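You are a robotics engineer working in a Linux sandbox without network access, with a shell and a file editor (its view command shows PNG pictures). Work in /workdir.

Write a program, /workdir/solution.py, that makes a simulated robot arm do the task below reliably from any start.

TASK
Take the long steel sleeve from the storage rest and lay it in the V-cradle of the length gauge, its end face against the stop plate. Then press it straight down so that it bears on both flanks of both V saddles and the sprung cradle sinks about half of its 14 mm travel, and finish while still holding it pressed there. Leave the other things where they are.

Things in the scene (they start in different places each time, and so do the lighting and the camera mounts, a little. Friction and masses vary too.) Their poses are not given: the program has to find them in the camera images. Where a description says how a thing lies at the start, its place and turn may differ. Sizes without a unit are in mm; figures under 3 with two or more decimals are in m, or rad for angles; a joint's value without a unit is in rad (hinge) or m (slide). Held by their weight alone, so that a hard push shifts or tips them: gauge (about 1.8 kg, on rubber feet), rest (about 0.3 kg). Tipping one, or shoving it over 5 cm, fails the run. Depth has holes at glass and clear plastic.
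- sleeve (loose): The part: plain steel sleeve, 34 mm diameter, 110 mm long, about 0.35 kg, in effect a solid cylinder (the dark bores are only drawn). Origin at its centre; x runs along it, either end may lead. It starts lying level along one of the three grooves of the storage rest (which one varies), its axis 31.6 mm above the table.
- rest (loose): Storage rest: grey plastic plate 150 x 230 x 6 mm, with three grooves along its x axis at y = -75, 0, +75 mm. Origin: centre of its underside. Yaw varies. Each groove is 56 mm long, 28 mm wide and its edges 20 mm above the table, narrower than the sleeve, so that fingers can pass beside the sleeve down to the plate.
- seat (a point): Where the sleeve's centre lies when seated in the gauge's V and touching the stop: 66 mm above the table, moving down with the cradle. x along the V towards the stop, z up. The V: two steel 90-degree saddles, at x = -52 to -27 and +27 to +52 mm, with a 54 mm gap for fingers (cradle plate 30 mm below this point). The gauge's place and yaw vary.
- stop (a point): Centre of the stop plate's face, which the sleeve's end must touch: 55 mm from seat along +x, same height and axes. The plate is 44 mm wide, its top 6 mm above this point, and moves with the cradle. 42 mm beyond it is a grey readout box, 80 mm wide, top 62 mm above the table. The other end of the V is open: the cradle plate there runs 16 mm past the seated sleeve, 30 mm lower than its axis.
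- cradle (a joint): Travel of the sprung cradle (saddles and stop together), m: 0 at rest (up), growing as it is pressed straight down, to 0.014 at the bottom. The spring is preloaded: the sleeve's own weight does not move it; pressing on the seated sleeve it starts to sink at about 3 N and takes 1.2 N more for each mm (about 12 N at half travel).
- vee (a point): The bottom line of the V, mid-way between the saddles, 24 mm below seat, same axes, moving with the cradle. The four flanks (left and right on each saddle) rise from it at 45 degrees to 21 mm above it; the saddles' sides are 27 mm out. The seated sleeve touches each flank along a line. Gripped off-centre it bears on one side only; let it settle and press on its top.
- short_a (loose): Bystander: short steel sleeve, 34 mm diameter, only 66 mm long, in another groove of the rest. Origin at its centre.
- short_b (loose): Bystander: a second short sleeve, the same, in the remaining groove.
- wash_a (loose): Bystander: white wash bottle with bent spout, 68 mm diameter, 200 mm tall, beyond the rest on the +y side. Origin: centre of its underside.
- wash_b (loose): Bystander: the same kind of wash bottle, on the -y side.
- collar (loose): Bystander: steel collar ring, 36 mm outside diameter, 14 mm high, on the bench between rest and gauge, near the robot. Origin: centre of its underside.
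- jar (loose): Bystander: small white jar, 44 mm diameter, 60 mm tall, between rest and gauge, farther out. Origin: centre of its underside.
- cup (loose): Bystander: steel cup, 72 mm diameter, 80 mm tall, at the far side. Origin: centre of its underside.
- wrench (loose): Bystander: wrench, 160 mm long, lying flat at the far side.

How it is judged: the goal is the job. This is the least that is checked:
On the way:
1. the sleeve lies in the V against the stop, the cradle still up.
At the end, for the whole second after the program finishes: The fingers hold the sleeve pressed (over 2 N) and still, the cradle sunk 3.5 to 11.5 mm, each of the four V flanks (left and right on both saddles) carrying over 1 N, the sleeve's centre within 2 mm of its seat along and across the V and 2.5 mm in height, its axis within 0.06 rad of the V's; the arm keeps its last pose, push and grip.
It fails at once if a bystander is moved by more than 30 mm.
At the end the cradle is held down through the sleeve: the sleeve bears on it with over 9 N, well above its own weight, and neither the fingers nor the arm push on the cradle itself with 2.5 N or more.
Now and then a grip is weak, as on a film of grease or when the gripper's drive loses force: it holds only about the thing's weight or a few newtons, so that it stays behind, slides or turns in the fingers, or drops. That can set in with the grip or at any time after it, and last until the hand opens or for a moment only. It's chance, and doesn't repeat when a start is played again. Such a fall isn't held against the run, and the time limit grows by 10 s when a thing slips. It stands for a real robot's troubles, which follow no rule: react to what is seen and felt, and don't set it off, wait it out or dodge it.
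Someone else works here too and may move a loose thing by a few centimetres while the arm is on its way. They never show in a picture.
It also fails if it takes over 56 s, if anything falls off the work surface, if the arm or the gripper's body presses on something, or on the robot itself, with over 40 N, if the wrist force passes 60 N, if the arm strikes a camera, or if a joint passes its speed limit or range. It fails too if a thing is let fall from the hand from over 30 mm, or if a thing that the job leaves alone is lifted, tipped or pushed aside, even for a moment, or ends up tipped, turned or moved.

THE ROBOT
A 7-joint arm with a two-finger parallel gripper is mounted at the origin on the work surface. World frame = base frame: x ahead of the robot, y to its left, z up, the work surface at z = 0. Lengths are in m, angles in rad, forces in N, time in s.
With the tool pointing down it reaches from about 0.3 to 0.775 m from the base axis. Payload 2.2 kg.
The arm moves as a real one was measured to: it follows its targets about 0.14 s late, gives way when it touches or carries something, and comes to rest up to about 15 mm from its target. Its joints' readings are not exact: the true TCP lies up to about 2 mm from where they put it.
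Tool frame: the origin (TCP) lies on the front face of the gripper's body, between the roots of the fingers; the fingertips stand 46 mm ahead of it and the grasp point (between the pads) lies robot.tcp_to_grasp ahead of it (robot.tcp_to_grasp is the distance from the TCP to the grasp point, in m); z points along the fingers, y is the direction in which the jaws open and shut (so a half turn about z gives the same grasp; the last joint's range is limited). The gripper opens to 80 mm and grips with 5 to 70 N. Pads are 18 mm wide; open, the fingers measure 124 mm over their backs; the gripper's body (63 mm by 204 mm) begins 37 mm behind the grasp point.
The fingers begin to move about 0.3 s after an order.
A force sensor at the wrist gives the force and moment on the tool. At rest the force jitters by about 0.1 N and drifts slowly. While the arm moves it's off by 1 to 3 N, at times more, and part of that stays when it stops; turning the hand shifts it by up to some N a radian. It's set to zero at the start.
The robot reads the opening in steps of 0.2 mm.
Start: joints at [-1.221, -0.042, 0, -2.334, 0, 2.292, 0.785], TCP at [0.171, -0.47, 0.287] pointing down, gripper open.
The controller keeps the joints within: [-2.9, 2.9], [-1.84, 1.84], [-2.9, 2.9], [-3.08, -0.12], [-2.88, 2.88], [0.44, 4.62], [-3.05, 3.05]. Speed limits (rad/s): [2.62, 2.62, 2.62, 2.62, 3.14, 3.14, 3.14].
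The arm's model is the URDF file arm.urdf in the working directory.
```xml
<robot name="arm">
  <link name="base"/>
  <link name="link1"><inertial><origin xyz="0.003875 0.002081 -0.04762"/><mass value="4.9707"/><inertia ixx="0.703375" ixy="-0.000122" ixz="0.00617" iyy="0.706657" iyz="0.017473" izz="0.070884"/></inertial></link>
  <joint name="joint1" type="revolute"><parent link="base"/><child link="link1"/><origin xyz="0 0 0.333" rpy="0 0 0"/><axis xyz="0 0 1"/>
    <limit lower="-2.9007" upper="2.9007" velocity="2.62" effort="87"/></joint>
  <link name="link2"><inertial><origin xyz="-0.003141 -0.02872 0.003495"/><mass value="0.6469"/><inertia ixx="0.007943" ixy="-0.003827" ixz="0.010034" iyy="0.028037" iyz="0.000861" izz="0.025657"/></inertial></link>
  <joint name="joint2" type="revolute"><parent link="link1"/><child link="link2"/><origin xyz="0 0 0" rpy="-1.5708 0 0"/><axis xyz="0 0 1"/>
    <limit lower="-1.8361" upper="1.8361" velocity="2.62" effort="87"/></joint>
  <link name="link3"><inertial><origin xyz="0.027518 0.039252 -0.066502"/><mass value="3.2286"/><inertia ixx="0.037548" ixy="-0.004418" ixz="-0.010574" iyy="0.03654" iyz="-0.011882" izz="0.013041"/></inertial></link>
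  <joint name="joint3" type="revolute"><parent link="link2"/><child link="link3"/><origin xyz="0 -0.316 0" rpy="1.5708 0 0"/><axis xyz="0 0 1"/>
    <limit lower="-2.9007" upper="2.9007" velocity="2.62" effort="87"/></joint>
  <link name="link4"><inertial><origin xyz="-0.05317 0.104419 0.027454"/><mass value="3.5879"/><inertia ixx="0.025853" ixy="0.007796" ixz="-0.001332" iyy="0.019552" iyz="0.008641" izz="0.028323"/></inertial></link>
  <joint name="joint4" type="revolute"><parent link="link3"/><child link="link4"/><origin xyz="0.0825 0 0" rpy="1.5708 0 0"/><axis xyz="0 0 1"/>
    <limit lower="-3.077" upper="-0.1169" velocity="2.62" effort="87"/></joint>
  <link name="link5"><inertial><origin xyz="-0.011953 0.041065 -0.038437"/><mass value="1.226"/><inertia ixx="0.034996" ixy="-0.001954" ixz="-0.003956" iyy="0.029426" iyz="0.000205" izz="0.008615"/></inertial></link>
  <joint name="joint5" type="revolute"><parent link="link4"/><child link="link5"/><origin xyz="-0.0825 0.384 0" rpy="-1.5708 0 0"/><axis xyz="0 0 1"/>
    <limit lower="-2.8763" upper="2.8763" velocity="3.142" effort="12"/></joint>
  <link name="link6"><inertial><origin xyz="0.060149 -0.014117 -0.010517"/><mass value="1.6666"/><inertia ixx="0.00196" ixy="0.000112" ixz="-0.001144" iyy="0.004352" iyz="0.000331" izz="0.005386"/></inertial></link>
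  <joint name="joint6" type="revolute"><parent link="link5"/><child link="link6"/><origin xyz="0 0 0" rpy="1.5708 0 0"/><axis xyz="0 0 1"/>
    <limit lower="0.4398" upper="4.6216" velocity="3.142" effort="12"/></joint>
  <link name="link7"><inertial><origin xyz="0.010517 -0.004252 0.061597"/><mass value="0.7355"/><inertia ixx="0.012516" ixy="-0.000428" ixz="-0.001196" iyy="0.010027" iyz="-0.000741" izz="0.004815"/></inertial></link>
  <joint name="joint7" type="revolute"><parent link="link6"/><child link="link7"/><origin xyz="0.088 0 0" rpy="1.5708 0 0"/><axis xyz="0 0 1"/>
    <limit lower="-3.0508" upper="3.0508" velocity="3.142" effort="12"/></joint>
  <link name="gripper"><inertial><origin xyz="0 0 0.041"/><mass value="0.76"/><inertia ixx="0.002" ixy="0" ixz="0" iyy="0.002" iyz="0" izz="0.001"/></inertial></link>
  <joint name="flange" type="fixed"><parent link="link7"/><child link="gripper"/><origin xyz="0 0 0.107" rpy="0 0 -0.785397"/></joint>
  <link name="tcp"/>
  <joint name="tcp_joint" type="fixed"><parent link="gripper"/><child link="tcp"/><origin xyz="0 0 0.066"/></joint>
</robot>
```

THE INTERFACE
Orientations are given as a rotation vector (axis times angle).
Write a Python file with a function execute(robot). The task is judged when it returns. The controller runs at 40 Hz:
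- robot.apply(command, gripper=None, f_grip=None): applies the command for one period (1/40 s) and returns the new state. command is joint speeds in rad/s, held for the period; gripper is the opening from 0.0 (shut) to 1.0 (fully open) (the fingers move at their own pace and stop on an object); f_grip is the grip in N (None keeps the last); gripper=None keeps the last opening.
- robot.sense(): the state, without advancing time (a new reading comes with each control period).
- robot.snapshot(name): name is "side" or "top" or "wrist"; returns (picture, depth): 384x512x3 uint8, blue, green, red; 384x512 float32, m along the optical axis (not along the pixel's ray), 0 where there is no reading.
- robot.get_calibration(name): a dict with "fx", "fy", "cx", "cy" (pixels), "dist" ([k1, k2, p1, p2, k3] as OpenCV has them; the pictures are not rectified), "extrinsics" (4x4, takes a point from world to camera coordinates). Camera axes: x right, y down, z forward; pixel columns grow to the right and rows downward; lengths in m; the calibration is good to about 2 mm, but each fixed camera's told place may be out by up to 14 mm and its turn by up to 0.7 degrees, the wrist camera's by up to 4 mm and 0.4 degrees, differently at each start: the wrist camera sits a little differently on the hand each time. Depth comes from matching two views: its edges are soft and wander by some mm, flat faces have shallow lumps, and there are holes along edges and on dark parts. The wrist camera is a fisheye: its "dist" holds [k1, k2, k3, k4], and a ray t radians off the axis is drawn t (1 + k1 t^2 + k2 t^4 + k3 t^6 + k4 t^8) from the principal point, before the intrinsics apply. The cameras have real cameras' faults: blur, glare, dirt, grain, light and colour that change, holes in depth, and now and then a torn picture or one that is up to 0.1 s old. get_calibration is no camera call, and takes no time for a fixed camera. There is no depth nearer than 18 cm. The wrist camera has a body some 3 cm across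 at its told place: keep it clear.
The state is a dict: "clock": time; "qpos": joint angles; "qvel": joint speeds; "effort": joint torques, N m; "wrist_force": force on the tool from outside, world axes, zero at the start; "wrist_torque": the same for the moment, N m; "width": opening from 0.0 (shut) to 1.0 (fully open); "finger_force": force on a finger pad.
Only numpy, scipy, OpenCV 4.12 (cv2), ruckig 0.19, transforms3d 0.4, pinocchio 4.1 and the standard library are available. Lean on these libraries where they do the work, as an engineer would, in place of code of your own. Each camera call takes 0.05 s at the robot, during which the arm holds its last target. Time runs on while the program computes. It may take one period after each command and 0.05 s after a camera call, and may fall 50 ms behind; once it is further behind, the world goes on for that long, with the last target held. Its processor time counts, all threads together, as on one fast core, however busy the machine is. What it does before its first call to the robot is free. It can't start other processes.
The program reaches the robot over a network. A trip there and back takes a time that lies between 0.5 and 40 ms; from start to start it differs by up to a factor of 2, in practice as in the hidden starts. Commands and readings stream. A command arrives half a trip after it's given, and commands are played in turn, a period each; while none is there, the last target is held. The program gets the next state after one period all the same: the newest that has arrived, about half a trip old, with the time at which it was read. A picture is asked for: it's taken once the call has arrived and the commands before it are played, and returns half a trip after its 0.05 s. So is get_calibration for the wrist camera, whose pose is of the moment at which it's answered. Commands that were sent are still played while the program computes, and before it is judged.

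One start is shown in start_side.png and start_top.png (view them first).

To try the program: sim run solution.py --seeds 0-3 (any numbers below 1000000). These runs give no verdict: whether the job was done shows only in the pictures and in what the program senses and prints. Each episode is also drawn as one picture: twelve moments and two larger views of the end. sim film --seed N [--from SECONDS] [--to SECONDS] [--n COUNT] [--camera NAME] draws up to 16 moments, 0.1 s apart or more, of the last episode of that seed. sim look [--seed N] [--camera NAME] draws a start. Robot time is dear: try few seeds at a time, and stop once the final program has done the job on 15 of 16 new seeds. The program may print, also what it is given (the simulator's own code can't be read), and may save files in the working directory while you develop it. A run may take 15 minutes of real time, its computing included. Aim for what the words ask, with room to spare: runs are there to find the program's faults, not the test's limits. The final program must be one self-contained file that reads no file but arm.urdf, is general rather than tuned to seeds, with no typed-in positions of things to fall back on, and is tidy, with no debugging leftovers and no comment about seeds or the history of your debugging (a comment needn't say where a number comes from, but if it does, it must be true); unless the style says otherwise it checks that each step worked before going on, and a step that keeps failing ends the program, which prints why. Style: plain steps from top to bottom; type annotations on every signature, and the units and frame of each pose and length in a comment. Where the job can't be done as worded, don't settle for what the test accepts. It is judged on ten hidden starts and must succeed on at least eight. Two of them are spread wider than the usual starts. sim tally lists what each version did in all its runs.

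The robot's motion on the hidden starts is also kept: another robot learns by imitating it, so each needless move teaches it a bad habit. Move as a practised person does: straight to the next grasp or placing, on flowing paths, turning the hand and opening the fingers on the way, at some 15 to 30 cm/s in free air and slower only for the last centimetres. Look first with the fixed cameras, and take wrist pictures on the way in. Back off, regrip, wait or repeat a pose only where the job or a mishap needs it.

View /workdir/start_side.png

View /workdir/start_top.png

```bash
cd /workdir; ls -la; sim --help; sim run --help; sim look --help; sim film --help; nproc; python3 -V
```

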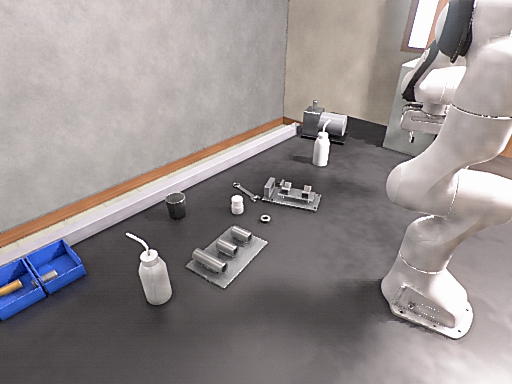

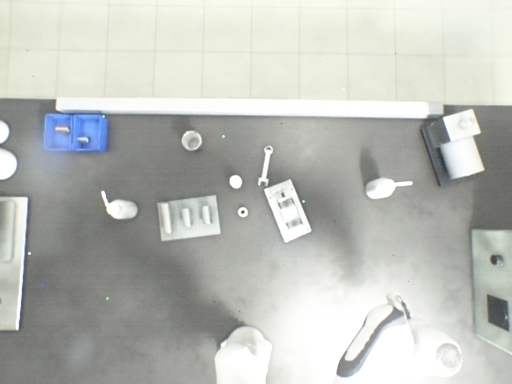

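```text
total 488
drwxr-xr-x  3 agent agent   4096 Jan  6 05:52 .
drwxr-xr-x 23 root  root    4096 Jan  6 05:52 ..
-rw-r--r--  1 agent agent   3567 Jan  1  1970 arm.urdf
drwxr-xr-x  2 agent agent   4096 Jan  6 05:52 pics
-rw-r--r--  1 agent agent 284307 Jan  1  1970 start_side.png
-rw-r--r--  1 agent agent 195827 Jan  1  1970 start_top.png
usage: sim [-h] {run,look,film,tally} ...

positional arguments:
  {run,look,film,tally}

options:
  -h, --help            show this help message and exit
usage: sim run [-h] [--seeds SEEDS] [--film] program

positional arguments:
  program

options:
  -h, --help     show this help message and exit
  --seeds SEEDS
  --film
usage: sim look [-h] [--seed SEED] [--camera CAMERA]

options:
  -h, --help       show this help message and exit
  --seed SEED
  --camera CAMERA
usage: sim film [-h] [--seed SEED] [--from START] [--to STOP] [--n N]
                [--camera CAMERA]

options:
  -h, --help       show this help message and exit
  --seed SEED
  --from START
  --to STOP
  --n N
  --camera CAMERA
4
Python 3.13.15
```

```bash
cd /workdir; mkdir -p dev; cat > dev/p0.py <<'E'
import numpy as np, pickle, time, os
def execute(robot):
    d={}
    for n in ("top","side","wrist"):
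        d[n]=(robot.snapshot(n),robot.get_calibration(n))
    d['top2']=robot.snapshot('top')
    d['s']=robot.sense()
    np.set_printoptions(precision=4,suppress=True)
    print(robot.tcp_to_grasp,d['s'])
    for n in ("top","side","wrist"): print(n,d[n][1], np.linalg.inv(d[n][1]['extrinsics']))
    fn='dev/s_%d.pkl'%(time.time_ns()); print(fn)
    pickle.dump(d,open(fn,'wb'))
E
sim run dev/p0.py --seeds 0-1; ls dev pics
```

```text
seed 0: ran (1.51 s)
  peaks (forces smoothed over 0.04 s; joint_speed as a share of its limit): {'wrist_N': 0.04, 'joint_speed': 0.0}
  printed:
    0.0374 {'clock': 0.2083, 'qpos': array([-1.2211, -0.0408,  0.0001, -2.334 ,  0.    ,  2.2923,  0.7854]), 'qvel': array([ 0.0004,  0.001 , -0.0007,  0.0005, -0.0002, -0.0008,  0.0002]), 'effort': array([ -0.031 , -26.8891,  -0.0444,  20.849 ,   0.5194,   2.3342,
            -0.0433]), 'wrist_force': array([-0.0409,  0.0627,  0.0631]), 'wrist_torque': array([-0.0011, -0.0062,  0.02  ]), 'finger_force': 0.0, 'width': 1.0002484472049689}
    top {'fx': 341.1413333333333, 'fy': 341.1413333333333, 'cx': 255.5, 'cy': 191.5, 'dist': array([-0.05,  0.06,  0.  ,  0.  ,  0.  ]), 'extrinsics': array([[-0.013 , -0.9999,  0.001 , -0.0165],
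           [-0.9955,  0.0129, -0.0939,  0.591 ],
           [ 0.0939, -0.0022, -0.9956,  1.2812],
           [ 0.    ,  0.    ,  0.    ,  1.    ]])} [[-0.013  -0.9955  0.0939  0.4677]
     [-0.9999  0.0129 -0.0022 -0.0212]
     [ 0.001  -0.0939 -0.9956  1.3311]
     [ 0.      0.      0.      1.    ]]
    side {'fx': 312.04, 'fy': 311.72800000000007, 'cx': 257.044, 'cy': 192.276, 'dist': array([-0.0533,  0.0613,  0.0001,  0.0002, -0.0203]), 'extrinsics': array([[-0.731 , -0.6822,  0.0165,  0.4103],
           [-0.3787,  0.3854, -0.8415,  0.2744],
           [ 0.5677, -0.6214, -0.5401,  0.8337],
           [ 0.    ,  0.    ,  0.    ,  1.    ]])} [[-0.731  -0.3787  0.5677 -0.0694]
     [-0.6822  0.3854 -0.6214  0.6922]
     [ 0.0165 -0.8415 -0.5401  0.6744]
     [ 0.      0.      0.      1.    ]]
    wrist {'fx': 122.0, 'fy': 121.75999999999999, 'cx': 256.3, 'cy': 189.62, 'dist': array([ 0.1013, -0.0175,  0.    ,  0.    ]), 'extrinsics': array([[-0.9395, -0.3424,  0.0007,  0.0134],
           [-0.3168,  0.8701,  0.3775,  0.4148],
           [-0.1299,  0.3545, -0.926 ,  0.5275],
           [ 0.    ,  0.    ,  0.    ,  1.    ]])} [[-0.9395 -0.3168 -0.1299  0.2125]
     [-0.3424  0.8701  0.3545 -0.5434]
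     [ 0.0007  0.3775 -0.926   0.3319]
     [ 0.      0.      0.      1.    ]]
    dev/s_1799215324713659294.pkl
seed 1: ran (1.51 s)
  peaks (forces smoothed over 0.04 s; joint_speed as a share of its limit): {'wrist_N': 0.04, 'joint_speed': 0.0}
  printed:
    0.0374 {'clock': 0.2083, 'qpos': array([-1.2211, -0.0408,  0.0001, -2.334 ,  0.    ,  2.2923,  0.7854]), 'qvel': array([-0.0006, -0.0004,  0.0002,  0.0006,  0.0001, -0.0022,  0.0011]), 'effort': array([ -0.0435, -26.928 ,   0.0169,  20.8126,   0.4957,   2.2509,
            -0.0489]), 'wrist_force': array([-0.0969,  0.0407, -0.0412]), 'wrist_torque': array([-0.0051,  0.0146, -0.0047]), 'finger_force': 0.0, 'width': 1.0002484472049689}
    top {'fx': 341.1413333333333, 'fy': 341.1413333333333, 'cx': 255.5, 'cy': 191.5, 'dist': array([-0.05,  0.06,  0.  ,  0.  ,  0.  ]), 'extrinsics': array([[-0.0198, -0.9998, -0.0085,  0.0126],
           [-0.9945,  0.0206, -0.103 ,  0.5767],
           [ 0.1031,  0.0064, -0.9946,  1.2932],
           [ 0.    ,  0.    ,  0.    ,  1.    ]])} [[-0.0198 -0.9945  0.1031  0.4403]
     [-0.9998  0.0206  0.0064 -0.0076]
     [-0.0085 -0.103  -0.9946  1.3458]
     [ 0.      0.      0.      1.    ]]
    side {'fx': 312.04, 'fy': 311.72800000000007, 'cx': 257.044, 'cy': 192.276, 'dist': array([-0.0533,  0.0613,  0.0001,  0.0002, -0.0203]), 'extrinsics': array([[-0.7501, -0.6611, -0.0159,  0.4253],
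           [-0.3492,  0.4164, -0.8394,  0.2608],
           [ 0.5616, -0.6241, -0.5433,  0.8542],
           [ 0.    ,  0.    ,  0.    ,  1.    ]])} [[-0.7501 -0.3492  0.5616 -0.0696]
     [-0.6611  0.4164 -0.6241  0.7057]
     [-0.0159 -0.8394 -0.5433  0.6898]
     [ 0.      0.      0.      1.    ]]
    wrist {'fx': 122.0, 'fy': 121.75999999999999, 'cx': 256.3, 'cy': 189.62, 'dist': array([ 0.1013, -0.0175,  0.    ,  0.    ]), 'extrinsics': array([[-0.9395, -0.3424,  0.0007,  0.0134],
           [-0.3168,  0.8701,  0.3775,  0.4148],
           [-0.1299,  0.3545, -0.926 ,  0.5275],
           [ 0.    ,  0.    ,  0.    ,  1.    ]])} [[-0.9395 -0.3168 -0.1299  0.2125]
     [-0.3424  0.8701  0.3545 -0.5434]
     [ 0.0007  0.3775 -0.926   0.3319]
     [ 0.      0.      0.      1.    ]]
    dev/s_1799215324640485333.pkl
2 run
dev:
p0.py
s_1799215324640485333.pkl
s_1799215324713659294.pkl

pics:
```

```bash
cd /workdir; rm dev/s_*.pkl; cat > dev/p0.py <<'E'
import numpy as np, pickle, time, os
def execute(robot):
    d={}
    for n in ("top","side","wrist"):
        d[n]=(robot.snapshot(n),robot.get_calibration(n))
    d['top2']=robot.snapshot('top')
    d['side2']=robot.snapshot('side')
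    d['s']=robot.sense()
    fn='dev/s_%d.pkl'%(time.time_ns()); print(fn)
    pickle.dump(d,open(fn,'wb'))
E
cat > dev/ren.py <<'E'
import sys,re,os
s=None
for l in sys.stdin:
    m=re.match(r'seed (\d+)',l)
    if m: s=m.group(1)
    m=re.search(r'dev/(\w+?)_\d{15,}\.pkl',l)
    if m: os.rename(m.group(0),f'dev/{m.group(1)}{s}.pkl')
    else: print(l,end='')
E
sim run dev/p0.py --seeds 0-11 | python3 dev/ren.py | tail -3
cat > dev/v.py <<'E'
import numpy as np,cv2,pickle
def cloud(dep,c):
    v,u=np.mgrid[:384,:512]
    K=np.array([[c['fx'],0,c['cx']],[0,c['fy'],c['cy']],[0,0,1]])
    p=np.stack([u,v],-1).reshape(-1,1,2).astype(float)
    n=(cv2.undistortPoints(p,K,c['dist']) if len(c['dist'])==5 else cv2.fisheye.undistortPoints(p,K,c['dist'])).reshape(384,512,2)
    P=np.dstack([n*dep[...,None],dep]);T=np.linalg.inv(c['extrinsics'])
    return P@T[:3,:3].T+T[:3,3]
def hc(z,dep,lo=-.02,hi=.1):
    im=cv2.applyColorMap(np.clip((z-lo)/(hi-lo)*255,0,255).astype(np.uint8),cv2.COLORMAP_TURBO);im[dep==0]=0;return im
if __name__=='__main__':
    rows=[]
    for s in range(3):
        d=pickle.load(open(f'dev/s{s}.pkl','rb'))
        (im,dep),c=d['top'];z=cloud(dep,c)[...,2]
        r=[x[140:280,130:370] for x in (im,hc(z,dep))]
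        rows.append(cv2.resize(np.hstack(r),None,fx=3.5,fy=3.5,interpolation=0))
    cv2.imwrite('dev/a.png',np.vstack(rows))
    rows=[]
    for s in range(3):
        d=pickle.load(open(f'dev/s{s}.pkl','rb'))
        (im,dep),c=d['side'];z=cloud(dep,c)[...,2]
        r=[x[160:300,130:370] for x in (im,hc(z,dep))]
        rows.append(cv2.resize(np.hstack(r),None,fx=3.5,fy=3.5,interpolation=0))
    cv2.imwrite('dev/b.png',np.vstack(rows))
    ims=[pickle.load(open(f'dev/s{s}.pkl','rb'))['top'][0][0][80:340] for s in range(12)]
    cv2.imwrite('dev/c.png',np.vstack([np.hstack(ims[i:i+3]) for i in range(0,12,3)]))
E
python3 dev/v.py
```

View /workdir/dev/a.png

View /workdir/dev/b.png

View /workdir/dev/c.png

```text
  peaks (forces smoothed over 0.04 s; joint_speed as a share of its limit): {'wrist_N': 0.04, 'joint_speed': 0.0}
  printed:
12 run
```

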